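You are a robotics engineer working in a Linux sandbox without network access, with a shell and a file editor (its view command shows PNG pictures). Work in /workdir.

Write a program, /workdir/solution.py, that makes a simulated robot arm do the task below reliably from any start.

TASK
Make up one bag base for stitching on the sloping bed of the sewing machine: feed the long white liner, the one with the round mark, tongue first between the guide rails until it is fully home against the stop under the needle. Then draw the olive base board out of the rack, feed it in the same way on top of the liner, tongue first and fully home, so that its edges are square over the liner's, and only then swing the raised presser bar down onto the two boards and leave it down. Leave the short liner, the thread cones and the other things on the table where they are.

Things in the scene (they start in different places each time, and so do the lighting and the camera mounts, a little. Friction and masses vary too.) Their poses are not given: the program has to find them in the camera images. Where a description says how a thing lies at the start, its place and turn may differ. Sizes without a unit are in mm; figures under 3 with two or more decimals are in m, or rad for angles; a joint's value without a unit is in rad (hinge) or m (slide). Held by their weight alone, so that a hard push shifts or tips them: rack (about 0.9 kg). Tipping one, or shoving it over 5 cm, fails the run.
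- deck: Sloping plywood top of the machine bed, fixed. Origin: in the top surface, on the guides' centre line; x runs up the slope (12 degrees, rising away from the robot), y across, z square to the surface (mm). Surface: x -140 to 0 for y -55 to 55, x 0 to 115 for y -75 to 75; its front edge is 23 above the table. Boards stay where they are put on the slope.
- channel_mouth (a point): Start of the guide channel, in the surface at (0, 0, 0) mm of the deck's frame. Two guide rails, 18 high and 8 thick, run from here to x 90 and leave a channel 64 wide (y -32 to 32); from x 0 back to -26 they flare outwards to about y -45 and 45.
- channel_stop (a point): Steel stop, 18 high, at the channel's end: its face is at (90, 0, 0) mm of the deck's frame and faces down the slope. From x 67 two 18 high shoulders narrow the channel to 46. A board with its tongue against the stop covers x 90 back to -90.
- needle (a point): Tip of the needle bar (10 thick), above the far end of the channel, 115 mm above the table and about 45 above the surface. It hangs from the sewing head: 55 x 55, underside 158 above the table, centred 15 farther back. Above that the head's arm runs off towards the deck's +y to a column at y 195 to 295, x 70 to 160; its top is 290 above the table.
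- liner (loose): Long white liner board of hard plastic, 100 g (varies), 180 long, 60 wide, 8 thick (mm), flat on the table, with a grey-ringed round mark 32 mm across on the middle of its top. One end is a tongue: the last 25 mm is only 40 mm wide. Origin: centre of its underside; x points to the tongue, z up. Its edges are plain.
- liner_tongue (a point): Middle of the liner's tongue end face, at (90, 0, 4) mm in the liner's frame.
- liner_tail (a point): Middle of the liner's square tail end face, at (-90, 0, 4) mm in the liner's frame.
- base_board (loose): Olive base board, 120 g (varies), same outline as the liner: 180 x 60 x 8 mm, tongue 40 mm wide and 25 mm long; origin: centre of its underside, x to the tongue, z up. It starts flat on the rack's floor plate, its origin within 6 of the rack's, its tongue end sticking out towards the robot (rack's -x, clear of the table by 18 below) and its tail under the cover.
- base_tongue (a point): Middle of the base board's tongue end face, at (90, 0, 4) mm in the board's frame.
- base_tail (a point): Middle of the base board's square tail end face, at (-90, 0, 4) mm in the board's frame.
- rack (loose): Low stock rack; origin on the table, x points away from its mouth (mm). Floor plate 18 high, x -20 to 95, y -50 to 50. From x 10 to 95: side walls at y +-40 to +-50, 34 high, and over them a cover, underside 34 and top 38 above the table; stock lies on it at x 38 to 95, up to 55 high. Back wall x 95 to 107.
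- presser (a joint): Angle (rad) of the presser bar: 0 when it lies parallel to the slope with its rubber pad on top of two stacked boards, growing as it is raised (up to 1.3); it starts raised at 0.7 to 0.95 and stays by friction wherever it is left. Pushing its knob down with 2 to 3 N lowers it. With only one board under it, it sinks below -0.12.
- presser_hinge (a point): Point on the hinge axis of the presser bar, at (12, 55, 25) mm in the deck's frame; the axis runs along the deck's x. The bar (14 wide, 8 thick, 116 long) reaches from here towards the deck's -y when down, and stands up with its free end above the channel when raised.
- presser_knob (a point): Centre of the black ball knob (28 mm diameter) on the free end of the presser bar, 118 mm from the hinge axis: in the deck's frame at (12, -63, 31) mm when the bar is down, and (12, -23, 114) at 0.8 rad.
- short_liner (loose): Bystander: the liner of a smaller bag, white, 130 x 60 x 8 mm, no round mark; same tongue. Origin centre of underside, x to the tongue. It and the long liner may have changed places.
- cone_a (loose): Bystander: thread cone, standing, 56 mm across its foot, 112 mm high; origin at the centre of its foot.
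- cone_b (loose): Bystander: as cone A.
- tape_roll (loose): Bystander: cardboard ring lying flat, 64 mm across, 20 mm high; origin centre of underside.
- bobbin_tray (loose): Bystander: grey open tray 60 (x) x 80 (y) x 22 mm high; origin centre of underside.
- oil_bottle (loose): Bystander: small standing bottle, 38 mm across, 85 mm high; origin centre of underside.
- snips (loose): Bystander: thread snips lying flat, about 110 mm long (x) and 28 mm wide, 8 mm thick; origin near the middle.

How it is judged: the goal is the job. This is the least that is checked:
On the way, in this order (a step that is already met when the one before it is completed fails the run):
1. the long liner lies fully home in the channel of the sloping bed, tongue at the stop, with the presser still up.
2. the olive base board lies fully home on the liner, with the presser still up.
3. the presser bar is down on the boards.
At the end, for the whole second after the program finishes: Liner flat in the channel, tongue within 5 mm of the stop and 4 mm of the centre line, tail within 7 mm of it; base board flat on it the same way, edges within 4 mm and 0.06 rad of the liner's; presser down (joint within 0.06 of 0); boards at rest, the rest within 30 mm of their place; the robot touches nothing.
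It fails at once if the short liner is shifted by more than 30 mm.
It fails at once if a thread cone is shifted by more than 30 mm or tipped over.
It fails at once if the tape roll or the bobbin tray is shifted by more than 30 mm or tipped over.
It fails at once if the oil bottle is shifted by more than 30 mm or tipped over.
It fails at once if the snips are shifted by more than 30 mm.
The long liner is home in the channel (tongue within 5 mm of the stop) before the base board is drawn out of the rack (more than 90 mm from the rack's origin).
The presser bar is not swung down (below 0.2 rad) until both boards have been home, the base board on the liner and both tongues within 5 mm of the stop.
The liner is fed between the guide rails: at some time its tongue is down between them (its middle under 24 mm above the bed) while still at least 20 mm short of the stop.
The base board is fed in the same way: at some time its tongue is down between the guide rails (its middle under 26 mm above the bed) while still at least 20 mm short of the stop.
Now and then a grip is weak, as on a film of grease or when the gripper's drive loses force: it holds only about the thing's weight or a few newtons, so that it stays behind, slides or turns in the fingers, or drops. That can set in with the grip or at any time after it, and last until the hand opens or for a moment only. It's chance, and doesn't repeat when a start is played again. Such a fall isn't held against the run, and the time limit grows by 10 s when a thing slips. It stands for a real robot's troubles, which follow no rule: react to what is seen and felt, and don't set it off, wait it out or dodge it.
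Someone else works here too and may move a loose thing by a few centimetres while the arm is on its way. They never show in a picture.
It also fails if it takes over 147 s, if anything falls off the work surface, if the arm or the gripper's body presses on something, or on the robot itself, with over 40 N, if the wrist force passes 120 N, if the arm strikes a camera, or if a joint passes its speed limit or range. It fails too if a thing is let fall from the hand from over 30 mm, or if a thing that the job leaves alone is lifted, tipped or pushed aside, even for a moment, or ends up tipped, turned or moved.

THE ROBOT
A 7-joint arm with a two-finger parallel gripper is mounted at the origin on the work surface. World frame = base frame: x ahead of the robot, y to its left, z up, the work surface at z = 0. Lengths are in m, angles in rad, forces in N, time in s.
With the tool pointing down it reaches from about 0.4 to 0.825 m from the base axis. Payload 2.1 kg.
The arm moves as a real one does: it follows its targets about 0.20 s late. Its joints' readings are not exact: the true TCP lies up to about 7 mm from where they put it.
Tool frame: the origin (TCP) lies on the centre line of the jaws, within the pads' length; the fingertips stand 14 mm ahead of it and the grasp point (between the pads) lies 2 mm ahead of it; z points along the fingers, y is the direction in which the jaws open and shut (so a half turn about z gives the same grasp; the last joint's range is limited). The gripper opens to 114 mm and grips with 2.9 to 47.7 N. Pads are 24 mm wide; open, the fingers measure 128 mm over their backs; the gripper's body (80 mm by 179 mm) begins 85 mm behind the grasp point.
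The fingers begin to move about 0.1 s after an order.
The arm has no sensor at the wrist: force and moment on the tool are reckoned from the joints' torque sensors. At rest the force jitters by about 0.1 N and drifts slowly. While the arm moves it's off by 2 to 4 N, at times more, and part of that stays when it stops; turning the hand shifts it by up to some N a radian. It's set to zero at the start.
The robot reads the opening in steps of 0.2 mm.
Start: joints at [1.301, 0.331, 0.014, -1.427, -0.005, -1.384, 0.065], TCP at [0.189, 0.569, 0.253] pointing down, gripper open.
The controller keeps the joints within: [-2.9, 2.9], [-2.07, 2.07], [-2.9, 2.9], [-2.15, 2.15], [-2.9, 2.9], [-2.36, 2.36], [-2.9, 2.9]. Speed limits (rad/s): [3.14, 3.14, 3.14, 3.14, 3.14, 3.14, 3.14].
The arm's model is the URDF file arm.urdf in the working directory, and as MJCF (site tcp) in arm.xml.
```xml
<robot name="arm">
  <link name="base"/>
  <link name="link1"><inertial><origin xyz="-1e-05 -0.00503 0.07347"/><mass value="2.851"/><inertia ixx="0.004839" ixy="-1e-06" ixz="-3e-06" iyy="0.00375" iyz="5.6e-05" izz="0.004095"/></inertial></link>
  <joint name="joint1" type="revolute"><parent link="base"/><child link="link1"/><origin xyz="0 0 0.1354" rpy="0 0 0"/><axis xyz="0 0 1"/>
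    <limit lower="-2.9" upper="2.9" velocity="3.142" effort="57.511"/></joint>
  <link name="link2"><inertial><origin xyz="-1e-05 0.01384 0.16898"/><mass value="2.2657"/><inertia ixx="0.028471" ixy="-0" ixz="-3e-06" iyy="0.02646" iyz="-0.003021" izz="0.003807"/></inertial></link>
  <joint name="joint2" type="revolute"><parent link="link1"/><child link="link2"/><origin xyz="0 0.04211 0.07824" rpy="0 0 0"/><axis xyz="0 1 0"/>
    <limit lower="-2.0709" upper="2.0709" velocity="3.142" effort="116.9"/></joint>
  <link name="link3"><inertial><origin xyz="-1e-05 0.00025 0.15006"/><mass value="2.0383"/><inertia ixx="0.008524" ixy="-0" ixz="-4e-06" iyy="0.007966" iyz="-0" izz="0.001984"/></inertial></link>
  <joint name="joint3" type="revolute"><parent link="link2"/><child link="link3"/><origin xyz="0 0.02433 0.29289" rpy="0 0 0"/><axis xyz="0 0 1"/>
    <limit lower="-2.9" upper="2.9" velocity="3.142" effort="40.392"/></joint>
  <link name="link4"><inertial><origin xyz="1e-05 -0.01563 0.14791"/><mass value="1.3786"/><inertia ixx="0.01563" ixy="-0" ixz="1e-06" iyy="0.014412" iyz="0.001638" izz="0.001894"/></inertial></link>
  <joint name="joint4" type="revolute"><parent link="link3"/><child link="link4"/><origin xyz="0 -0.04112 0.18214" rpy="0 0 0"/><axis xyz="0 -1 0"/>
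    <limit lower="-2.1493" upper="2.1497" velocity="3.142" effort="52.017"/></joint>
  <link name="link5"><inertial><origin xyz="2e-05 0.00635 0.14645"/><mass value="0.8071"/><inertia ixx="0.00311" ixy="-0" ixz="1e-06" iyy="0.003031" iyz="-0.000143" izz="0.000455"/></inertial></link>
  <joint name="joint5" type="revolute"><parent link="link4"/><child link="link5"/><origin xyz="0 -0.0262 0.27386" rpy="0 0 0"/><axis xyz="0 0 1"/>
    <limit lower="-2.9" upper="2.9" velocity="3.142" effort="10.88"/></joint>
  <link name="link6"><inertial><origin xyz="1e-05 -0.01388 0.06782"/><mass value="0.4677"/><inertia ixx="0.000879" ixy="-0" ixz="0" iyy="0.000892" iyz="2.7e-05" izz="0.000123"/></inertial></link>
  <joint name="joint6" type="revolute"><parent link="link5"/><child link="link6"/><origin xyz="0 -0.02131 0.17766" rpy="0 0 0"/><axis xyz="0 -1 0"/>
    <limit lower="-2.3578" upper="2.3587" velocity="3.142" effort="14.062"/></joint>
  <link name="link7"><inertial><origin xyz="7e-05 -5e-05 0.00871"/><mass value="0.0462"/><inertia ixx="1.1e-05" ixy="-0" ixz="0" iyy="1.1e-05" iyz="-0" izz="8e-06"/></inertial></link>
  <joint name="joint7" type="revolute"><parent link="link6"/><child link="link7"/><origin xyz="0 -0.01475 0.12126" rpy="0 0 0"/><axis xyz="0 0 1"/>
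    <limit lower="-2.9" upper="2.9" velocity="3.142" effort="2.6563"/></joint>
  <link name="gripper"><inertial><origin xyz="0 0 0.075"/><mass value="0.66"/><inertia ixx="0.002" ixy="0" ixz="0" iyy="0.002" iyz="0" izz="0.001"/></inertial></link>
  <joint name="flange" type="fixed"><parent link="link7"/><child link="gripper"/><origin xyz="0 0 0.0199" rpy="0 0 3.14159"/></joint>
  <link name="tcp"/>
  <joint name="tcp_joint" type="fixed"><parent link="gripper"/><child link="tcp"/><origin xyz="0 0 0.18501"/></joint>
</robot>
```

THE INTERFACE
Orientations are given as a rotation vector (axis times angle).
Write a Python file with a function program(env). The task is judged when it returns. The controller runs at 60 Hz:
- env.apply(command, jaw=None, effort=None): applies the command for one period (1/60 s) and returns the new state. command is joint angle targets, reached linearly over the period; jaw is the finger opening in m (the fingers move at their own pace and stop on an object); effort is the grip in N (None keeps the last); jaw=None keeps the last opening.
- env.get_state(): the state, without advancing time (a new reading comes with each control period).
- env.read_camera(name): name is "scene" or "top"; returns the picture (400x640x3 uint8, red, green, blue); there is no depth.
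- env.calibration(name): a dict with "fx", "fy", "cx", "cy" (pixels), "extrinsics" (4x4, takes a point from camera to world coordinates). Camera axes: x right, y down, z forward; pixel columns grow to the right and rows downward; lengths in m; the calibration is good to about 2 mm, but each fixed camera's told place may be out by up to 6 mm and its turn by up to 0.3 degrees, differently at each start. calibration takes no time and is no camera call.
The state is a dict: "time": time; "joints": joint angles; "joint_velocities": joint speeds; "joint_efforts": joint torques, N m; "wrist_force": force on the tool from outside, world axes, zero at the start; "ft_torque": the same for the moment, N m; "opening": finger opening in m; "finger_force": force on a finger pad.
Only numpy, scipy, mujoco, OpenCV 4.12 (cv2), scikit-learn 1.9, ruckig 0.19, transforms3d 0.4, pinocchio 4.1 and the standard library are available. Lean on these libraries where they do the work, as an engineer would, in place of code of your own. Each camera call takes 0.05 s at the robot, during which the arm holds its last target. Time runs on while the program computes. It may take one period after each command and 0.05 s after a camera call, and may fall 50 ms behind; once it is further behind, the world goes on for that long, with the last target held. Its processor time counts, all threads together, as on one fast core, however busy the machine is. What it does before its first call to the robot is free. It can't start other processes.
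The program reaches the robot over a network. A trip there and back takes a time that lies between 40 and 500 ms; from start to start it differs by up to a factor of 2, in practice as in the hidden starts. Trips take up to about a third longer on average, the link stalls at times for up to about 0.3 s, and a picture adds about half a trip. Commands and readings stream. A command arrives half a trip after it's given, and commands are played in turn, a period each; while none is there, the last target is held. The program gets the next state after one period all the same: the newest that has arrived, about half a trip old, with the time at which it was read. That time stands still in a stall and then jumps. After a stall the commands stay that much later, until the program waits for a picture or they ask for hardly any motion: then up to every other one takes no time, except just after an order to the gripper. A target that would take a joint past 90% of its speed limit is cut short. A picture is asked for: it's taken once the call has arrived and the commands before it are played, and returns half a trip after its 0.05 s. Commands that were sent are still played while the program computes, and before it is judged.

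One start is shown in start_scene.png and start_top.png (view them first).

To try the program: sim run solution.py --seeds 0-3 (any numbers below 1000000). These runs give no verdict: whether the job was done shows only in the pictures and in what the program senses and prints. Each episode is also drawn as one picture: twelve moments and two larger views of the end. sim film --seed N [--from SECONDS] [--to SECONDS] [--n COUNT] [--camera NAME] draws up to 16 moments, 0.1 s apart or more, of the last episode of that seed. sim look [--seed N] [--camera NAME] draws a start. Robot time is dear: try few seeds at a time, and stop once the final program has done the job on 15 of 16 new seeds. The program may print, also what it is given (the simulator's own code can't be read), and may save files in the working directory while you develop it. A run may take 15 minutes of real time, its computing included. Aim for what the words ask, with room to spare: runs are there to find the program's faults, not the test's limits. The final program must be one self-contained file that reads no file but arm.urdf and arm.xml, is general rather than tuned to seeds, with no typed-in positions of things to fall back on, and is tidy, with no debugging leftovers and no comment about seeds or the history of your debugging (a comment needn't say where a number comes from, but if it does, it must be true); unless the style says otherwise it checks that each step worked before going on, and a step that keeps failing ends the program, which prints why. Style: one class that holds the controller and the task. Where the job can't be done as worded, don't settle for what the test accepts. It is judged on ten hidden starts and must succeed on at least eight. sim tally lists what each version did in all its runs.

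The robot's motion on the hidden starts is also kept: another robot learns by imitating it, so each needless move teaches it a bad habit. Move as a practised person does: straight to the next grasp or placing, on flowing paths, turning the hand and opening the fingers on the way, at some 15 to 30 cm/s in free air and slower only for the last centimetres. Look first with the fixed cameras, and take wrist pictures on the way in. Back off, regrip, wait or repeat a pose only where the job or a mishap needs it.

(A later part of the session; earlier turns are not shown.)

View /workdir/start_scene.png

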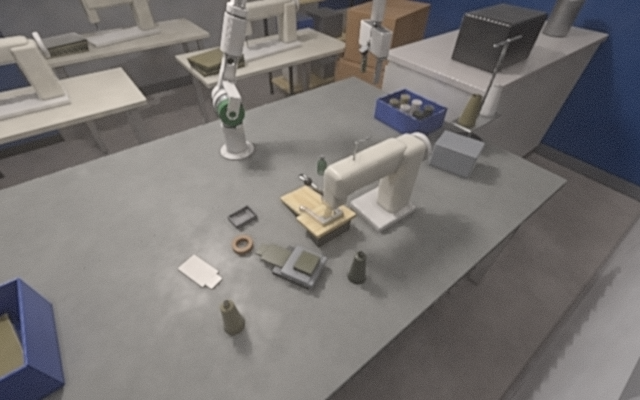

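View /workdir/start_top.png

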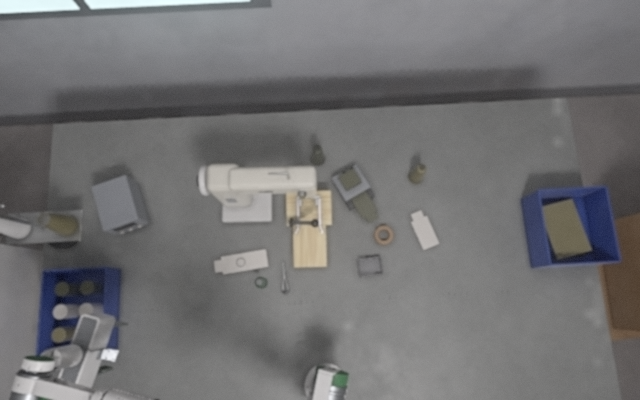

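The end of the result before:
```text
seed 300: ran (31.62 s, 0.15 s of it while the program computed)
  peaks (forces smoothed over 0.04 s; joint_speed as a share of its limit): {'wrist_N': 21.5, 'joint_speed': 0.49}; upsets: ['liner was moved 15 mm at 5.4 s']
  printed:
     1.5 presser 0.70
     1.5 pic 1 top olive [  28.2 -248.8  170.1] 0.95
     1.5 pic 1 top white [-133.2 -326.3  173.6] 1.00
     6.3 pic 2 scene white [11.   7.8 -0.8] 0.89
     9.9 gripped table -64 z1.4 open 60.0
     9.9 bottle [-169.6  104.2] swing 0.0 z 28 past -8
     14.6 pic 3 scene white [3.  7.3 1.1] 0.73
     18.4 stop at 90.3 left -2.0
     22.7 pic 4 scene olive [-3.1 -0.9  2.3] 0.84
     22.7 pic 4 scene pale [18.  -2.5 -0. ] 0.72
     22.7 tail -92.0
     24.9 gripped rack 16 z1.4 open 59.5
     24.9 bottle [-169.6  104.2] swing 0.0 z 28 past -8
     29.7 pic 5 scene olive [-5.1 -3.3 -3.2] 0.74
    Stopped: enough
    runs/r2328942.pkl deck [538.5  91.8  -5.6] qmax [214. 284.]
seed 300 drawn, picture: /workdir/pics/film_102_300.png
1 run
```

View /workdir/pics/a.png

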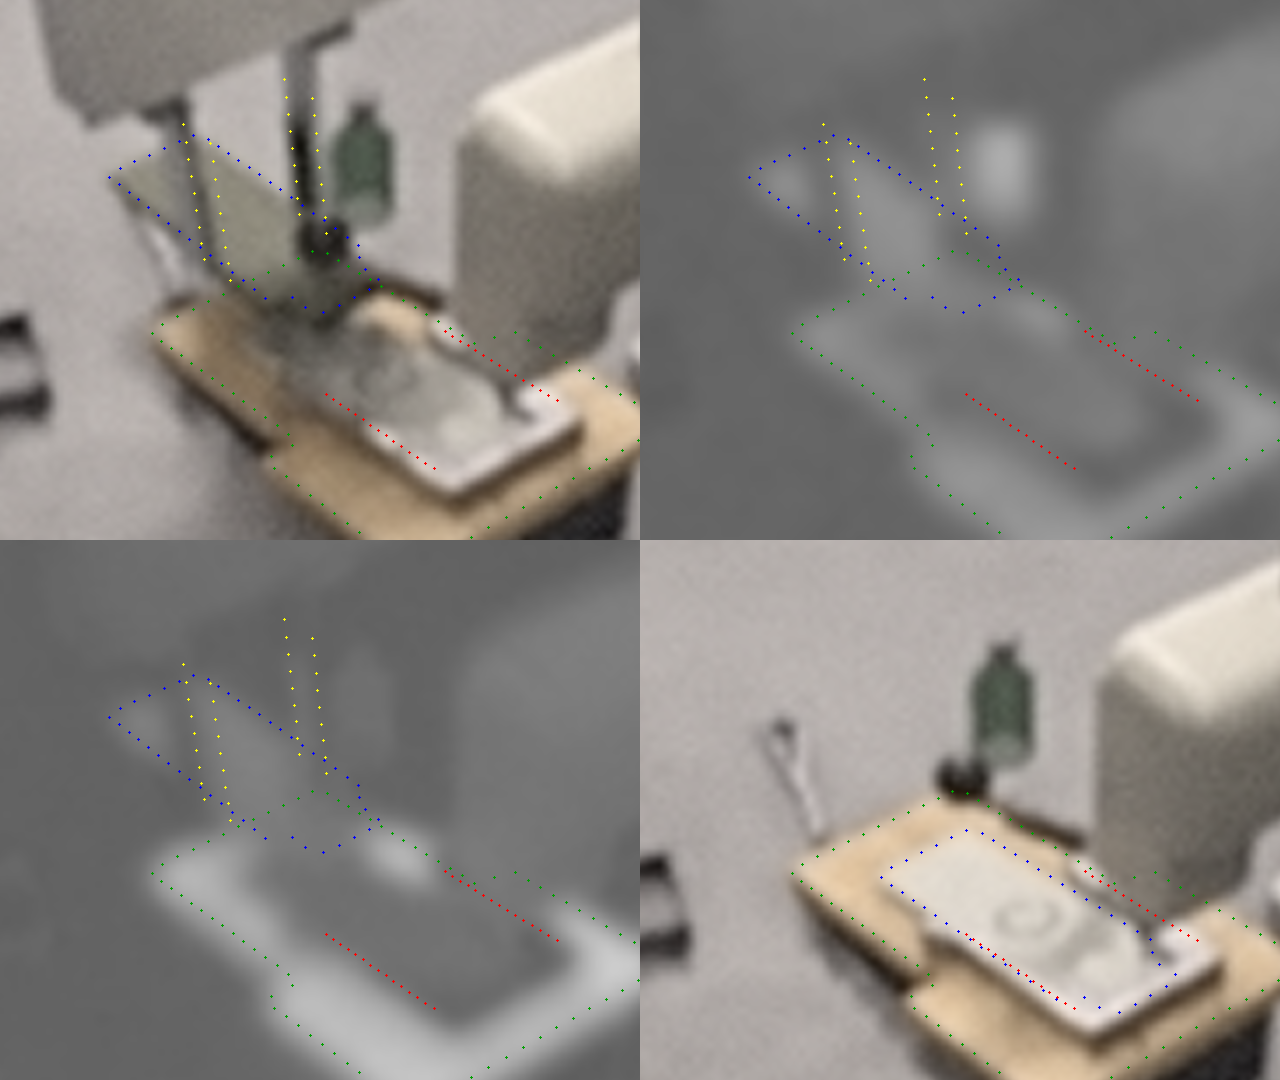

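```bash
cd /workdir && cat solution.py
```

```bash
cd /workdir && cat mkdev.sh show.py; ./mkdev.sh; sim run dev.py --seeds 300; sim tally | tail -3
```

```text
"""Make up one bag base: feed the liner, feed the base board onto it, lower the presser.

Poses are 4x4 frames. The hand's frame has its origin between the fingertips, z towards the
wrist and y along the jaws; x points to the tongue of a held board, which keeps the bracket on
the gripper's back away from the machine. A "grasp" is the place along a board's x where it is held.

The cameras give places to within about a centimetre. Touch supplies the rest: the table gives the
height, the guide rails the channel's line and the stop its end.
"""
from collections import deque
from itertools import product
from types import SimpleNamespace

import cv2
import mujoco
import numpy as np
from scipy.optimize import least_squares
from scipy.signal import fftconvolve
from scipy.spatial.transform import Rotation

RATE = 60
ATTEMPTS = 4

# Arm and hand
TIP = 0.014                         # fingertips ahead of the TCP
WRIST = 0.340                       # wrist centre behind the fingertips
SHOULDER = np.array([0, 0, 0.2136])
MIN_SPAN = 0.451                    # least shoulder-to-wrist distance inside the elbow's range
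MAX_TWIST = 2.87
HALF_PAD = 0.012
FAST, BRISK, FEED, SLOW, CREEP, TOUCH = 0.28, 0.16, 0.08, 0.05, 0.012, 0.007    # m/s
TURN_RATE, TILT_RATE, JOINT_RATE = 1.7, 0.6, 2.0                                # rad/s
JAW_CLEAR, JAW_LOOSE, JAW_PUSH, JAW_PRESS = 0.088, 0.076, 0.036, 0.010          # m
GRIP, PINCH, GUIDE = 40.0, 12.0, 5.0                                            # N
TRAVEL_Z = 0.125                    # over the cones and the bottle

# Boards, rack and machine
HALF_LENGTH, WIDTH, THICK = 0.090, 0.060, 0.008
BOARD = [(-90, -30), (65, -30), (65, -20), (90, -20), (90, 20), (65, 20), (65, 30), (-90, 30)]
DECK = [(-140, -55), (0, -55), (0, -75), (115, -75), (115, 75), (0, 75), (0, 55), (-140, 55)]
RACK = [(-107, -50), (20, -50), (20, 50), (-107, 50)]       # in the frame of the board that lies in it
SLOPE = np.radians(12)
DECK_Z = 0.023 + 0.140 * np.sin(SLOPE)
STOP_X = 0.090
HOME_TAIL_X = STOP_X - 2 * HALF_LENGTH
HAND_LIMIT_X = -0.048               # further up the bed the gripper's body nears the raised knob
RACK_FLOOR, RACK_LIP, RACK_GAP = 0.018, 0.020, 0.008
HINGE = np.array([0.012, 0.055, 0.025])
KNOB_RADIUS = 0.014
PRESSER_UP = 0.95                   # the highest it starts
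HOVER = 0.004                       # a board is fed this far above what it will lie on
TAIL_GRASP, RACK_GRASP = -0.064, 0.016
BOTTLE_RADIUS = 0.019
OVER_TRAY, OVER_BOTTLE = 0.028, 0.094   # heights for a board's tail while it overhangs the bed

# Boxes as (low corner, high corner): the machine's in its level frame, the hand's in its own
HEAD = ((0.068, -0.030, 0.155), (0.132, 0.030, 0.290))
MACHINE_ARM = ((0.068, -0.030, 0.215), (0.140, 0.300, 0.290))
COLUMN = ((0.062, 0.190, 0.0), (0.165, 0.300, 0.290))
PRESSER = ((-0.030, -0.050, 0.0), (0.025, 0.070, 0.190))
HAND_BODY = ((-0.032, -0.090, 0.097), (0.032, 0.090, 0.200))
BRACKET = ((-0.065, -0.025, 0.085), (0.0, 0.025, 0.150))
OPEN_FINGERS = ((-0.012, -0.051, 0.0), (0.012, 0.051, 0.097))
WHOLE_HAND = HAND_BODY, BRACKET, OPEN_FINGERS

# Searching the pictures
WORKSPACE_X, WORKSPACE_EXTENT = 0.54, (0.30, 0.64)
ANY_YAW = np.arange(-np.pi, np.pi, 0.09)
NEAR_YAW = np.arange(-0.54, 0.55, 0.09)
ENOUGH_IN_VIEW = 0.6                # share of an outline
# Stretches of a board's x
WHOLE, TONGUE_HALF, TAIL_END, BEYOND_FINGERS = (-1, 1), (0, 1), (-1, -0.03), (-0.06, 1)


def frame(x=0.0, y=0.0, z=0.0, yaw=0.0, pitch=0.0, roll=0.0):
    """Frame turned by yaw about z, with its x axis raised by pitch, then rolled about that axis."""
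    pose = np.eye(4)
    pose[:3, :3] = Rotation.from_euler("ZYX", [yaw, -pitch, roll]).as_matrix()
    pose[:3, 3] = x, y, z
    return pose


def coords(pose):
    """The x, y, z, yaw, pitch and roll of a frame."""
    return np.array([*pose[:3, 3], np.arctan2(pose[1, 0], pose[0, 0]), np.arcsin(pose[2, 0]),
                     np.arctan2(pose[2, 1], pose[2, 2])])


def relative(origin, pose):
    return coords(np.linalg.inv(origin) @ pose)


def transform(pose, points):
    return np.asarray(points) @ pose[:3, :3].T + pose[:3, 3]


def corners(box):
    return np.array(list(product(*zip(*box))))


def distance_to_boxes(points, boxes):
    return min(np.linalg.norm(points - np.clip(points, *box), axis=1).min(initial=1.0) for box in boxes)


def outline(polygon_mm, spacing=0.005):
    """Points along an anticlockwise polygon, and their outward normals."""
    polygon = np.c_[np.array(polygon_mm) / 1000, np.zeros(len(polygon_mm))]
    points, normals = [], []
    for a, b in zip(polygon, np.roll(polygon, -1, axis=0)):
        length = np.linalg.norm(b - a)
        along = (b - a) / length
        for s in np.linspace(0.004, length - 0.004, max(1, int(length / spacing))):
            points.append(a + s * along)
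            normals.append([along[1], -along[0], 0])
    return np.array(points), np.array(normals)


def table_grid(cell):
    xs, ys = (np.arange(-half, half, cell) for half in WORKSPACE_EXTENT)
    return np.stack([*np.meshgrid(xs + WORKSPACE_X, ys), np.zeros((len(ys), len(xs)))], axis=-1)


def sample(image, pixels):
    grid = pixels.reshape(len(pixels), -1, 2).astype(np.float32)
    return cv2.remap(image, grid, None, cv2.INTER_CUBIC, borderMode=cv2.BORDER_REPLICATE).reshape(pixels.shape[:-1])


class BagBaseMaker:
    """Controller and task. A step that goes wrong raises RuntimeError, and `make_home` tries again."""

    def __init__(self, env):
        self.model = mujoco.MjModel.from_xml_path("arm.xml")
        self.data = mujoco.MjData(self.model)
        self.edge = outline(BOARD)
        self.env = env
        self.cameras = {name: dict(env.calibration(name)) for name in ("top", "scene")}
        for camera in self.cameras.values():
            camera["extrinsics"] = np.array(camera["extrinsics"], float)
        self.state = env.get_state()
        self.joints = np.array(self.state["joints"], float)     # commanded
        self.z_error, self.height_known = 0.0, False            # height by the joints minus true height
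        self.pose = coords(self.hand_at(self.joints))           # commanded
        self.trail = deque(maxlen=round(0.9 * RATE))            # the latest commanded positions
        self.forces = deque([0.0], maxlen=5)                    # the latest pad forces
        self.lookout = frame(*self.pose)                        # from here the arm hides nothing
        self.exit = []                                          # legs that take the hand clear, still to run
        self.deck = self.rack = self.free_spot = self.bottle = None
        self.obstacles = None                                   # points to keep the hand from when it grasps
        self.clutter = None                                     # points of the table that are not bare
        self.presser, self.effort = PRESSER_UP, GRIP
        # A board's place is "table", "rack", "half drawn", "bed", "askew" (on other things), "hand" or "unknown".
        self.liner = SimpleNamespace(name="liner", channel="white", on_wood="pale", floor=0.0,
                                     place="table", pose=None, grasp=TAIL_GRASP, tilt=0.0, sighted=False)
        self.base = SimpleNamespace(name="base board", channel="olive", on_wood="drab", floor=THICK,
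                                    place="rack", pose=None, grasp=RACK_GRASP, tilt=0.0, sighted=False)

    # ---------------------------------------------------------------- kinematics

    def hand_at(self, joints):
        self.data.qpos[:] = joints
        mujoco.mj_kinematics(self.model, self.data)
        hand = np.eye(4)
        hand[:3, :3] = self.data.site_xmat[0].reshape(3, 3) * [1, -1, -1]
        hand[:3, 3] = self.data.site_xpos[0] - TIP * hand[:3, 2] - [0, 0, self.z_error]
        return hand

    @property
    def hand(self):
        """The hand's frame as last measured."""
        return self.hand_at(self.state["joints"])

    def converge(self, joints, goal, locked):
        """Newton steps towards a hand frame with one joint held."""
        free = np.arange(7) != locked
        jacobian = np.zeros((6, 7))
        for _ in range(20):
            hand = self.hand_at(joints)
            error = np.r_[goal[:3, 3] - hand[:3, 3] + TIP * (goal[:3, 2] - hand[:3, 2]),
                          Rotation.from_matrix(goal[:3, :3] @ hand[:3, :3].T).as_rotvec()]
            if np.abs(error).max() < 2e-5:
                break
            mujoco.mj_comPos(self.model, self.data)
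            mujoco.mj_jacSite(self.model, self.data, jacobian[:3], jacobian[3:], 0)
            step = np.linalg.solve(jacobian[:, free], error)
            joints[free] += step / max(1.0, np.abs(step).max() / 0.4)
        return joints

    @staticmethod
    def twist(pose):
        """About what the last joint reads at these coordinates with the elbow upright."""
        return np.arctan2(pose[1], pose[0]) - pose[3] + 0.07

    def solve(self, pose):
        """Joints for hand coordinates; the elbow swings out where the last joint runs short."""
        twist, goal = self.twist(pose), frame(*pose)
        swing = -np.sign(twist) * 1.1 * max(0.0, abs(twist) - 2.45) ** 2
        joints = self.joints.copy()
        joints[[0, 2, 6]] = twist + pose[3] - 0.8 * swing, swing, twist + 0.5 * swing
        joints = self.converge(joints, goal, locked=2)
        if abs(joints[6]) > MAX_TWIST:
            joints[6] = np.sign(joints[6]) * MAX_TWIST
            joints = self.converge(joints, goal, locked=6)
        return joints

    def unwound(self, hand):
        """Coordinates of a hand frame, with the yaw that suits the last joint's range."""
        pose = coords(hand)
        pose[3] += 2 * np.pi * np.floor((self.twist(pose) + 3.03) / (2 * np.pi))
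        return pose

    def reachable(self, hand, margin=0.0):
        return np.linalg.norm(transform(hand, [0, 0, WRIST + self.z_error]) - SHOULDER) >= MIN_SPAN + margin

    def leaning(self, pivot, offset):
        """The hand at an offset from a pivot, leant forward about it as far as reach demands."""
        low, high = 0.0, 0.6
        if self.reachable(pivot @ offset):
            return pivot @ offset
        while high - low > 0.002:
            middle = (low + high) / 2
            low, high = (low, middle) if self.reachable(pivot @ frame(pitch=-middle) @ offset) else (middle, high)
        return pivot @ frame(pitch=-high) @ offset

    # ---------------------------------------------------------------- motion

    def hold(self, seconds, jaw=None, until=None):
        for _ in range(round(seconds * RATE)):
            self.trail.append(self.pose[:3])
            self.state = self.env.apply(self.joints, jaw=jaw, effort=self.effort)
            self.forces.append(self.state["finger_force"])
            if until and until():
                return True
        return False

    def move(self, legs, jaw=None, jaw_above=-np.inf, until=None, blend=0.35):
        """Flow through (hand frame or coordinates, speed) legs. True if `until` cut it short.

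        The fingers go to `jaw` on the way, once the hand is higher than `jaw_above`."""
        poses, times = [self.pose], [0.0]
        for goal, speed in legs:
            if goal.shape == (4, 4):
                goal = coords(goal)
                goal[3] += 2 * np.pi * np.round((poses[-1][3] - goal[3]) / (2 * np.pi))
            change = goal - poses[-1]
            turn = max(abs(change[3]), abs(self.twist(goal) - self.twist(poses[-1])))
            times.append(times[-1] + max(np.linalg.norm(change[:3]) / speed, turn / TURN_RATE,
                                         np.linalg.norm(change[4:]) / TILT_RATE, 1e-3))
            poses.append(goal)
        window = np.hanning(round(blend * RATE) + 2)[1:-1, None]
        ticks = np.arange(2 - len(window), times[-1] * RATE + len(window)) / RATE
        path = np.column_stack([np.interp(ticks, times, column) for column in np.transpose(poses)])
        for pose in fftconvolve(path, window / window.sum(), mode="valid", axes=0):
            joints = self.solve(pose)
            for remaining in range(int(np.abs(joints - self.joints).max() * RATE / JOINT_RATE) + 1, 0, -1):
                self.pose, self.joints = pose, self.joints + (joints - self.joints) / remaining
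                if self.hold(1 / RATE, jaw if pose[2] > jaw_above else None, until=until):
                    return True
        return False

    @property
    def machine(self):
        """Level frame on the table under the deck's origin."""
        x, y, _, yaw, *_ = coords(self.deck)
        return frame(x, y, 0, yaw)

    def clearance(self, hands, grasp=None):
        """For each hand frame, the distance from the machine to the hand and to a board it holds."""
        points = [corners(HAND_BODY), corners(BRACKET), [[0, -0.05, 0], [0, 0.05, 0], [0.032, 0, 0.1]]]
        if grasp is not None:
            points.append(self.edge[0][::3] - [grasp, 0, 0])
        points, to_machine = np.vstack(points), np.linalg.inv(self.machine)
        return [distance_to_boxes(transform(to_machine @ hand, points), (HEAD, MACHINE_ARM, COLUMN, PRESSER))
                for hand in hands]

    def route(self, start, goal, grasp=None):
        """Legs between two raised hand frames, bowed away from the machine as far as needed."""
        a, b, away = coords(start), self.unwound(goal), -self.machine[:3, 0]
        a[3] += 2 * np.pi * np.round((self.pose[3] - a[3]) / (2 * np.pi))
        options = []
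        for bow, lead in product((0, 0.03, 0.06, 0.10, 0.15), (0, 0.8, -0.8)):
            path = []
            for t in np.linspace(0, 1, 17):
                pose = a + t * (b - a)
                pose[:3] += 4 * t * (1 - t) * bow * away
                pose[3] += lead * t * (1 - t) * (b[3] - a[3])
                hand = frame(*pose)
                while 0 < t < 1 and not self.reachable(hand, 0.005):
                    pose[:3] += [*(0.002 * pose[:2] / np.linalg.norm(pose[:2])), 0.001]
                    hand[:3, 3] = pose[:3]
                path.append((pose, hand))
            gaps = self.clearance([hand for _, hand in path], grasp)
            options.append((min(gaps), path))
            if min(gaps) >= min(0.025, gaps[0] - 0.003, gaps[-1] - 0.003):
                break
        return [(pose, FAST) for pose, _ in max(options, key=lambda option: option[0])[1]]

    @staticmethod
    def raised(hand, height=TRAVEL_Z):
        """The upright hand at travel height over a hand frame."""
        x, y, z, yaw, *_ = coords(hand)
        return frame(x, y, max(z, height), yaw)

    def travel(self, goal, jaw=None):
        """Leave wherever the hand is and go, empty, to a raised hand frame."""
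        legs, self.exit = self.exit, []
        self.move(legs + self.route(legs[-1][0] if legs else frame(*self.pose), goal), jaw=jaw, blend=0.45)

    def plan_exit(self):
        """Have the next travel begin by rising clear."""
        here = frame(*self.pose)
        if self.pose[2] < TRAVEL_Z - 0.01:
< truncated lines 312-802 >
...p)
            legs += [(spot @ hand, BRISK) for hand in arc]
        legs += [(spot @ frame(z=0.02) @ held, BRISK), (spot @ frame(z=0.003) @ held, SLOW)]
        dropped = self.move(legs, until=lambda: self.state["opening"] < WIDTH / 2)
        board.pose, board.place = spot.copy(), "unknown" if dropped else "table"
        self.hold(0.2)
        self.hold(0.4, jaw=JAW_CLEAR)
        self.plan_exit()

    # ---------------------------------------------------------------- feeding

    def plan_entry(self, board):
        """How a board's tail keeps off the bottle: (swing, tail height), and the tongue's place when it is past.

        Held near its tail, the board goes in nose down. Held further forward, that would bring the
        gripper's body onto the knob, so it goes in swung aside about the channel's mouth."""
        x, y, *_ = relative(self.machine, self.bottle)
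        past = x + BOTTLE_RADIUS + 2 * HALF_LENGTH + 0.010
        overlap = WIDTH / 2 + BOTTLE_RADIUS + 0.012 - abs(y)
        dodge = 0.0, OVER_TRAY
        if past > -0.030 and board.grasp < -0.02 and overlap > -0.010:
            dodge = 0.0, OVER_BOTTLE
        elif past > -0.030 and overlap > 0:
            dodge = np.copysign(np.arctan2(overlap, -x), y), OVER_TRAY
        else:
            past = -np.inf
        return dodge, np.clip(past, -0.008, 0.026)

    def feeding(self, board, tongue_x, height, swing=0.0, tail_z=OVER_TRAY):
        """The hand that holds a board's tongue at this place over the channel, and its tail above `tail_z`."""
        tongue = self.deck @ frame(yaw=swing) @ frame(tongue_x, 0, board.floor + height)
        dip = max(0.0, SLOPE + np.arcsin((tail_z - tongue[2, 3]) / (2 * HALF_LENGTH)))
        return self.leaning(tongue @ frame(pitch=-dip), frame(board.grasp - HALF_LENGTH, 0, 0.001))

    def bring(self, board, dodge):
        """Carry the gripped board to the channel's mouth, and see that it is still held as it should be."""
        origin, legs = frame(*self.pose), self.lift(board)
        over = self.deck @ frame(-0.035, 0, 0.08, pitch=-SLOPE) @ frame(yaw=dodge[0])
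        legs += self.route(legs[-1][0], self.leaning(over, frame(board.grasp - HALF_LENGTH)), board.grasp)
        legs.append((self.feeding(board, -0.024, 0.028, *dodge), BRISK))
        came_from, board.place = board.place, "hand"
        if self.move(legs, until=self.slipping, blend=0.45) or self.hold(0.3, until=self.slipping):
            moved = np.linalg.norm(relative(origin, self.hand)[:2])
            if not self.hold(0.8, until=lambda: self.state["opening"] < WIDTH / 2) and self.pose[2] > 0.045:
                raise RuntimeError(f"the grip on the {board.name} gave way")
            if came_from == "table":
                board.place = "table" if moved < 0.03 else "unknown"
            else:
                board.place = "half drawn" if moved < 0.05 else "unknown"
            raise RuntimeError(f"the {board.name} slipped from the fingers")
        view = self.look("scene")
        expected = self.hand @ frame(-board.grasp, 0, -0.001)
        pose, quality = self.find(view, board.channel, expected, (0.032, 0.02), [-0.06, 0, 0.06],
                                  BEYOND_FINGERS if board.grasp < -0.04 else WHOLE)
        ahead, left, _, skew, *_ = relative(expected, pose)
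        if quality < (0.6 if board is self.liner else 0.4) or abs(skew) > 0.16 or board.grasp - ahead > 0.050:
            raise RuntimeError(f"the {board.name} has turned or slid in the fingers")
        if board is self.liner:
            self.shift_world(left=-0.75 * left)     # not in full: seen aslant, an error of height shows here too
        # After the half turn from the rack, an error of the cameras shows twice: in the grasp and here.
        error = np.clip(ahead / 2, -0.01, 0.01) if came_from != "table" else 0.0
        self.shift_world(forward=-error)
        board.grasp += error - ahead

    def feed(self, board, dodge, past):
        """Slide the held board between the rails and take it home. True if it met the stop."""
        board.place = "unknown"
        limit = HAND_LIMIT_X + HALF_LENGTH - board.grasp
        past = min(past, limit)
        legs = [(self.feeding(board, x, height, *dodge), speed)
                for x, height, speed in ((-0.016, 0.018, BRISK), (-0.008, HOVER, FEED), (past, HOVER, FEED))]
        legs.append((self.feeding(board, past, HOVER), SLOW))
        if limit >= STOP_X:
            legs += [(self.feeding(board, x, HOVER), FEED) for x in np.linspace(past, STOP_X - 0.010, 7)]
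            tongue_x = self.feed_to_stop(board, legs)
        else:
            tongue_x = np.clip(limit, 0.015, 0.050)     # far enough for it not to tip when let go
            self.move(legs + [(self.feeding(board, tongue_x, 0.001), FEED)], until=self.emptied)
            self.check_held(board)
        self.hold(0.3, jaw=JAW_LOOSE)
        return abs(tongue_x - STOP_X) < 0.015 or self.push_home(board, min(tongue_x, STOP_X) - 2 * HALF_LENGTH)

    def stall_test(self):
        """A test, to be called every period, of whether something holds the hand back on its way up the bed."""
        uphill, running_force = self.deck[:3, 0], -np.inf
        readings = deque(maxlen=round(0.25 * RATE))

        def held_back():
            nonlocal running_force
            readings.append((uphill @ self.hand[:3, 3], uphill @ self.state["wrist_force"]))
            (earlier, earlier_force), (reached, force) = readings[0], readings[-1]
            if reached - earlier > 0.002:
                running_force = earlier_force
            return abs(reached - earlier) < 0.001 < uphill @ self.trail[0] - reached and running_force - force > 3.0

        return held_back

    def feed_to_stop(self, board, legs):
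        """Feed until the hand is held back. Returns how far the tongue got.

        Between the rails the grip eases, so that they can turn a skewed board straight."""
        uphill, held_back = self.deck[:3, 0], self.stall_test()
        ease, firm = (uphill @ self.feeding(board, x, HOVER)[:3, 3] for x in (0.020, STOP_X - 0.004))

        def blocked():
            self.effort = GUIDE if ease < uphill @ self.pose[:3] < firm else GRIP
            return held_back() or self.emptied()

        self.move(legs + [(self.feeding(board, STOP_X + 0.024, HOVER), CREEP)], until=blocked)
        self.check_held(board)
        ahead, left = (relative(self.deck, self.hand) - relative(self.deck, frame(*self.pose)))[:2]
        tongue_x = relative(self.deck, self.hand)[0] + HALF_LENGTH - board.grasp
        # A rail that has pushed the hand aside shows the channel's true line.
        left += np.clip(left, -0.001, 0.001)
        self.shift_world(left=left)
        self.move([(self.along_bed(ahead + 0.001, left), FEED)], blend=0.2)
        self.hold(0.1)
        return tongue_x

    def along_bed(self, forward, left=0.0, up=0.0):
        """The commanded hand frame, shifted along the deck's axes."""
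        return frame(*self.deck[:3, :3] @ [forward, left, up]) @ frame(*self.pose)

    def at_tail(self, tail_x, height):
        """The hand with its fingers on either side of a tail that lies at this place on the bed."""
        return self.leaning(self.deck @ frame(tail_x + 0.010 + 2 * HALF_PAD, 0, height), frame(-HALF_PAD))

    def advance(self, board, tail_x, goal_x):
        """Take a board that lies in the channel by its tail, slide it on, and let go."""
        self.move([(self.at_tail(tail_x, board.floor + 0.0015), BRISK)])
        self.effort = GUIDE
        self.hold(0.35, jaw=0.0)
        self.move([(self.along_bed(goal_x - tail_x, up=0.002), FEED)])
        self.hold(0.3, jaw=JAW_LOOSE)

    def pushing(self, board, tail_x):
        """The hand whose fingers bear on a board's tail at this place, leant to keep their heels off low things."""
        top_edge = self.deck @ frame(tail_x, 0, board.floor + THICK, pitch=-0.12)
        return self.leaning(top_edge, frame(-HALF_PAD, 0, -0.0065))

    def push_home(self, board, tail_x, straightened=False):
        """Slip behind the board and push it with the fingertips. True if it met the stop."""
        x, y, *_ = relative(self.machine, self.bottle)
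        if tail_x < HOME_TAIL_X - 0.020 and tail_x - x < BOTTLE_RADIUS + 0.060 and abs(y) < BOTTLE_RADIUS + 0.062:
            self.advance(board, tail_x, HOME_TAIL_X - 0.012)        # the bottle leaves no room behind it
            tail_x = HOME_TAIL_X - 0.012
        here = relative(self.deck, frame(*self.pose))[0] + HALF_PAD
        lean = -relative(self.deck, self.pushing(board, tail_x - 0.016))[4]
        behind = tail_x - 0.011 - 0.04 * lean                       # leaning fingers need more room
        back = [(self.pushing(board, x), BRISK) for x in np.linspace(here - 0.030, behind, 5)]
        self.move(back, jaw=JAW_CLEAR, until=self.emptied)          # the readings lag, and may yet show a slip
        self.check_held(board)
        self.effort = GUIDE
        self.hold(0.2, jaw=JAW_PUSH)
        legs = [(self.pushing(board, x), FEED) for x in np.linspace(behind, HOME_TAIL_X - 0.009, 6)]
        held_back = self.stall_test()
        met = self.move(legs + [(self.pushing(board, HOME_TAIL_X + 0.024), CREEP)],
                        until=lambda: (held_back() or min(self.forces) > 2.0) and self.emptied())
        beyond = relative(self.pushing(board, HOME_TAIL_X), self.hand)[0]
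        if not met:                                                 # the fingers may have hold of its sides
            self.hold(0.3, jaw=JAW_LOOSE)
        self.move([(self.pushing(board, HOME_TAIL_X + beyond - 0.006), FEED)], blend=0.2)
        self.hold(0.3, jaw=JAW_LOOSE)
        if met and beyond > -0.014:
            self.shift_world(forward=beyond)
            return True
        if straightened or beyond < -0.035:
            return False
        print(f"The {board.name} did not meet the stop: straightening it.")
        tail_x = HOME_TAIL_X + (beyond if met else -0.010)
        self.square([], tail_x)
        return self.push_home(board, tail_x, straightened=True)

    def square(self, legs, tail_x):
        """Pinch the tail of whatever lies in the channel, which brings the edges in line, and let go."""
        self.move(legs + [(self.at_tail(tail_x, 0.002), FEED)])
        self.hold(0.1)
        self.effort = PINCH
        self.hold(0.5, jaw=0.0)
        self.hold(0.3, jaw=JAW_LOOSE)

    def mend(self, board, tail_x):
        """Go back to a board that lies short in the channel and take it home. True if it met the stop."""
        over = self.at_tail(tail_x, 0.03)
        self.travel(self.raised(over), jaw=JAW_CLEAR)
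        self.square([(over, BRISK)], tail_x)
        return self.push_home(board, tail_x, straightened=True)

    # ---------------------------------------------------------------- the job

    def load(self, board):
        """Take a board from where it lies and feed it. True if it met the stop."""
        self.grip(board)
        if board.place in ("askew", "bed") or board.tilt:
            self.move(self.lift(board))
            self.set_down(board)
            if board.place != "table":
                raise RuntimeError(f"the {board.name} slipped from the fingers")
            self.grip(board)
        dodge, past = self.plan_entry(board)
        self.bring(board, dodge)
        return self.feed(board, dodge, past)

    def make_home(self, board, move_on):
        """Get a board home. `move_on` goes to the next step's start and returns a picture to check it by."""
        tail_x = None
        for _ in range(ATTEMPTS):
            if tail_x is None and board.place == "unknown":
                tail_x = self.relocate(board)
            try:
                stopped = self.load(board) if tail_x is None else self.mend(board, tail_x)
                if stopped and board is self.base:
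                    self.square([], HOME_TAIL_X)
                self.plan_exit()
                tail_x = self.tail_in_channel(move_on(), board)
                if tail_x is not None:
                    home = tail_x > HOME_TAIL_X - (0.011 if stopped else 0.003)
                    if board is self.liner or not home:
                        # The tail lies about where the hand let go, and so shows its error on the channel's line.
                        self.shift_world(left=np.clip(-0.7 * relative(self.deck, board.pose)[1], -0.003, 0.003))
                    if home:
                        return
                print(f"The {board.name} is not home yet.")
                self.base.sighted = False
            except RuntimeError as mishap:
                print(f"Trying again: {mishap}.")
                tail_x = None
                if board.place == "hand":
                    self.set_down(board)
                else:
                    self.hold(0.4, jaw=JAW_CLEAR)
                    self.plan_exit()
        raise RuntimeError(f"the {board.name} would not go home in {ATTEMPTS} tries")

    def pressing(self, angle, above=0.0):
        """The hand with its fingertips on the knob, shifting as the ball rolls under them."""
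        return self.deck @ frame(*(self.knob(angle) + [0, 0.006 * angle, KNOB_RADIUS + above]))

    def go_over_knob(self):
        """Rise from the boards to just over the raised knob, closing the fingers once they are clear."""
        self.exit = []
        ready = self.pressing(PRESSER_UP, 0.012)
        legs = [(frame(*self.pose) @ frame(z=0.03), BRISK), (ready @ frame(-0.06), FAST), (ready, FAST)]
        self.move(legs, jaw=JAW_PRESS, jaw_above=self.pose[2] + 0.035)
        return self.look("scene")

    def lower_presser(self):
        """Push the knob round its arc until the pad bears on the boards, and leave it there."""
        angle, legs, down = PRESSER_UP, [], self.pressing(0)
        for _ in range(ATTEMPTS):
            legs += [(self.pressing(a), 0.11) for a in np.linspace(angle, 0.1, 12)]
            legs += [(self.pressing(0), SLOW), (self.pressing(0, -0.010), 0.005)]
            self.move(legs, until=lambda: min(self.forces) > 2.5 and relative(down, self.hand)[2] < 0.007)
            self.move([(self.pressing(0, 0.04), BRISK), (self.pressing(0, 0.07) @ frame(-0.07), FAST)])
            angle = self.presser_angle(self.look("scene"))
            if angle < 0.11:
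                return
            print("The presser is not down yet.")
            angle = max(angle, 0) + 0.1
            legs = [(self.pressing(angle, 0.03) @ frame(-0.07), FAST), (self.pressing(angle, 0.03), FAST)]
        raise RuntimeError(f"the presser would not stay down in {ATTEMPTS} tries")

    def run(self):
        self.survey()
        self.make_home(self.liner, lambda: self.approach(self.base))
        self.make_home(self.base, self.go_over_knob)
        self.lower_presser()
        print("Both boards are home and the presser is down.")


def program(env):
    try:
        BagBaseMaker(env).run()
    except RuntimeError as reason:
        print(f"Stopped: {reason}.")
```

```text
#!/bin/bash
cat solution.py > dev.py
cat >> dev.py <<'P'


import pickle, time as _t
np.set_printoptions(precision=1,suppress=True,linewidth=200)
_K=np.array([1e3,1e3,1e3,57.3,57.3,57.3])
class _Rec:
    def __init__(s,env): s.e=env; s.log=[]; s.pics=[]; s.m=None; s.eff=None; s.jaw=None; s.step=""
    def calibration(s,n): return s.e.calibration(n)
    def get_state(s): return s.e.get_state()
    def read_camera(s,n):
        im=s.e.read_camera(n); st=s.e.get_state()
        s.pics.append(dict(name=n,im=im,state=st,z=s.m.z_error,deck=None if s.m.deck is None else s.m.deck.copy(),cams=pickle.loads(pickle.dumps(s.m.cameras))))
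        return im
    def apply(s,q,jaw=None,effort=None):
        s.eff=effort or s.eff
        if jaw is not None: s.jaw=jaw
        if FAULT: jaw,effort=FAULT(s)
        st=s.e.apply(q,jaw=jaw,effort=effort); s.log.append((s.m.pose.copy(),q.copy(),st,jaw)); return st
FAULT=None
class _M(BagBaseMaker):
    def p(s,*a): print(" %.1f"%s.state["time"],*a)
    def find(s,v,ch,plane,*a,**k):
        p,q=super().find(v,ch,plane,*a,**k); s.p("pic",len(s.env.pics)-1,v.name,ch,(relative(plane,p)*_K)[[0,1,3]],"%.2f"%q); return p,q
    def tail_in_channel(s,v,b):
        r=super().tail_in_channel(v,b); s.p("tail",r and round(r*1e3,1)); return r
    def presser_angle(s,v):
        r=super().presser_angle(v); s.p("presser %.2f"%r); return r
    def grip(s,b):
        s.env.step="grip"; super().grip(b); s.p("gripped",b.place,"%.0f z%.1f open %.1f"%(b.grasp*1e3,s.z_error*1e3,s.state["opening"]*1e3)); s.env.step="carry "+b.name; s.env.t0=len(s.env.log)
    def feed_to_stop(s,b,l):
        d=s.deck.copy(); r=super().feed_to_stop(b,l); s.p("stop at %.1f left %.1f"%(r*1e3,relative(d,s.deck)[1]*1e3)); return r
    def feed(s,b,*a):
        s.env.step="feed "+b.name; s.env.t0=len(s.env.log); r=super().feed(b,*a); s.env.step=""; return r
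    def relocate(s,b):
        r=super().relocate(b); s.p("relocated",r,b.place,coords(b.pose)*_K); return r
    def push_home(s,b,t,**k):
        d=s.deck.copy(); r=super().push_home(b,t,**k); s.p("push from %.0f"%(t*1e3),r,"%.1f"%(relative(d,s.deck)[0]*1e3)); return r
    def plan_entry(s,b):
        r=super().plan_entry(b); s.p("bottle",(relative(s.machine,s.bottle)*_K)[:2],"swing %.1f z %.0f past %.0f"%(r[0][0]*57.3,r[0][1]*1e3,r[1]*1e3)); return r
    def lower_presser(s):
        n=len(s.env.log); super().lower_presser(); L=s.env.log[n:]; i=int(np.argmax([l[2]["finger_force"] for l in L]))
        s.p("pressed %.1f N at"%L[i][2]["finger_force"],(relative(s.pressing(0),s.hand_at(L[i][2]["joints"]))*_K)[:3])
def program(env):
    r=_Rec(env); r.m=_M(r)
    try:
        r.m.run(); m=r.m; t=m.state["time"]; D0=r.pics[2]; m.presser=0; m.travel(m.raised(m.deck@frame(-.1,-.25,.15),.2)); m.hold(.2); v=m.look("top")
        x,y,yaw=m.find_deck(v,m.deck,(.02,.02),[0]); D=frame(x,y,DECK_Z,yaw,SLOPE)
        p,q=BagBaseMaker.find(m,v,"drab",D@frame(0,0,THICK),(.02,.01),None,TAIL_END); e=relative(D,p)
        print("FINAL t=%.1f tail x %.1f y %.1f q %.2f presser %.2f"%(t,e[0]*1e3-90,e[1]*1e3,q,BagBaseMaker.presser_angle(m,v)))
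    except RuntimeError as e: print("Stopped:",e)
    finally:
        f="runs/r%d.pkl"%(_t.time()*10%1e7); print(f,"deck",(coords(r.m.deck)*_K)[[0,1,3]],"qmax",np.round(np.abs([l[1] for l in r.log]).max(0)[[3,6]]*100)); pickle.dump((r.log,r.pics),open(f,"wb"))
P
[ -n "$1" ] && cat $1 >> dev.py; true
from util import *
import solution as S, sys, os
def last(i=-1): return pickle.load(open(sorted(glob.glob("runs/*.pkl"),key=os.path.getmtime)[i],"rb"))
class E:
    def __init__(s,p): s.p=p
    def calibration(s,n): return s.p["cams"][n]
    def get_state(s): return s.p["state"]
    def read_camera(s,n): return s.p["im"]
def at(p):
    m=S.BagBaseMaker(E(p)); m.deck=p["deck"]; m.z_error=p["z"]; return m
def crop(p,k=5,w=60,h=50,c=(-.06,0,.02),im=None):
    m=at(p); u=m.project(p["name"],S.transform(m.deck,c)).astype(int)
    im=p["im"] if im is None else im
    return cv2.resize(im[u[1]-h:u[1]+h,u[0]-w:u[0]+w],None,fx=k,fy=k,interpolation=cv2.INTER_CUBIC)
def trace(log,pics,t0,t1,n=10):
    m=at(pics[-1]); D=np.linalg.inv(m.deck); np.set_printoptions(precision=1,suppress=True,linewidth=200)
    for pose,q,st,j in log[::n]:
        if t0<=st["time"]<=t1: print("%.2f"%st["time"],S.coords(D@S.frame(*pose))[:5]*[1e3,1e3,1e3,57.3,57.3],S.coords(D@m.hand_at(st["joints"]))[:5]*[1e3,1e3,1e3,57.3,57.3],D[:3,:3]@st["wrist_force"],"%.1f %.1f"%(st["opening"]*1e3,st["finger_force"]),"%.2f"%abs(st["joint_velocities"]).max())
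if __name__=="__main__":
    log,pics=last(int(sys.argv[1])); c=[crop(p) for p in pics[3:]]
    while len(c)%3: c.append(0*c[0])
    save("a.png",np.vstack([np.hstack(c[i:i+3]) for i in range(0,len(c),3)]))
    if len(sys.argv)>2: trace(log,pics,float(sys.argv[2]),float(sys.argv[3]))
def get(n): return pickle.load(open("runs/r%d.pkl"%n,"rb"))
def over(p,g=None,z=0,k=7):
    m=at(p); hand=m.hand; n=p["name"]
    o=cv2.resize(p["im"],None,fx=k,fy=k,interpolation=cv2.INTER_CUBIC)
    def dr(P,c):
        for u in m.project(n,P): cv2.circle(o,tuple((u*k+k//2).astype(int)),1,c,-1)
    dr(S.transform(hand@S.frame(-g,0,-.001) if g is not None else m.deck@S.frame(z=z),m.edge[0][::2]+[0,0,.008]),(0,0,255))
    dr(S.transform(m.deck,S.outline(S.DECK)[0][::2]),(0,160,0))
    dr(S.transform(m.deck,[[x,y,.018] for x in np.arange(0,.09,.006) for y in(-.036,.036)]),(255,0,0))
    dr(S.transform(hand,[[x,y*p["state"]["opening"]/2,z] for x in(-.012,.012) for y in(-1,1) for z in np.arange(0,.09,.01)]),(255,255,0))
    u=(m.project(n,S.transform(m.deck,[-.05,0,.03]))*k).astype(int); return o[u[1]-300:u[1]+240,u[0]-320:u[0]+320]
def grid(ims,n=3):
    ims=list(ims)
    while len(ims)%n: ims.append(0*ims[0])
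    save("a.png",np.vstack([np.hstack(ims[i:i+n]) for i in range(0,len(ims),n)]))
seed 300: ran (48.55 s, 0.26 s of it while the program computed)
  peaks (forces smoothed over 0.04 s; joint_speed as a share of its limit): {'wrist_N': 24.27, 'joint_speed': 0.75}; upsets: ['liner was moved 15 mm at 5.4 s']
  printed:
     1.5 presser 0.70
     1.5 pic 1 top olive [  28.2 -248.8  170.1] 0.95
     1.5 pic 1 top white [-133.2 -326.3  173.6] 1.00
     6.4 pic 2 scene white [10.9  7.9 -0.8] 0.89
     10.0 gripped table -64 z1.4 open 59.8
     10.0 bottle [-169.6  104.2] swing 0.0 z 28 past -8
     14.6 pic 3 scene white [2.7 6.9 1.7] 0.80
     18.4 stop at 89.9 left -2.2
     22.7 pic 4 scene olive [-1.2  0.2  1. ] 0.98
     22.7 pic 4 scene pale [17.6 -2.5 -0. ] 0.75
     22.7 tail -92.4
     24.8 gripped rack 16 z1.4 open 59.5
     24.8 bottle [-169.6  104.2] swing 0.0 z 28 past -8
     29.7 pic 5 scene olive [-24.4  -3.4  -1.7] 0.74
     36.0 push from -165 True -7.7
     39.8 pic 6 scene drab [22.3 -5.1 -0. ] 1.00
     39.8 tail -87.7
     44.4 presser -0.00
     44.4 pressed 10.3 N at [ 0.1  0.8 -3.3]
    Both boards are home and the presser is down.
    FINAL t=44.4 tail x -90.6 y -2.6 q 1.00 presser -0.02
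    runs/r2330375.pkl deck [538.1  91.9  -5.6] qmax [214. 284.]
seed 300 drawn, picture: /workdir/pics/film_103_300.png
1 run
version 35, solution.py as it stands: 4 runs, on seeds 300-303; peak wrist force 41 N, highest fall 2 mm, largest shift of a thing to be left alone 1 mm
version 36, dev.py: 1 runs, on seeds 300; peak wrist force 22 N, highest fall 1 mm, largest shift of a thing to be left alone 0 mm
version 37, dev.py: 1 runs, on seeds 300; peak wrist force 24 N, highest fall 1 mm, largest shift of a thing to be left alone 0 mm
```

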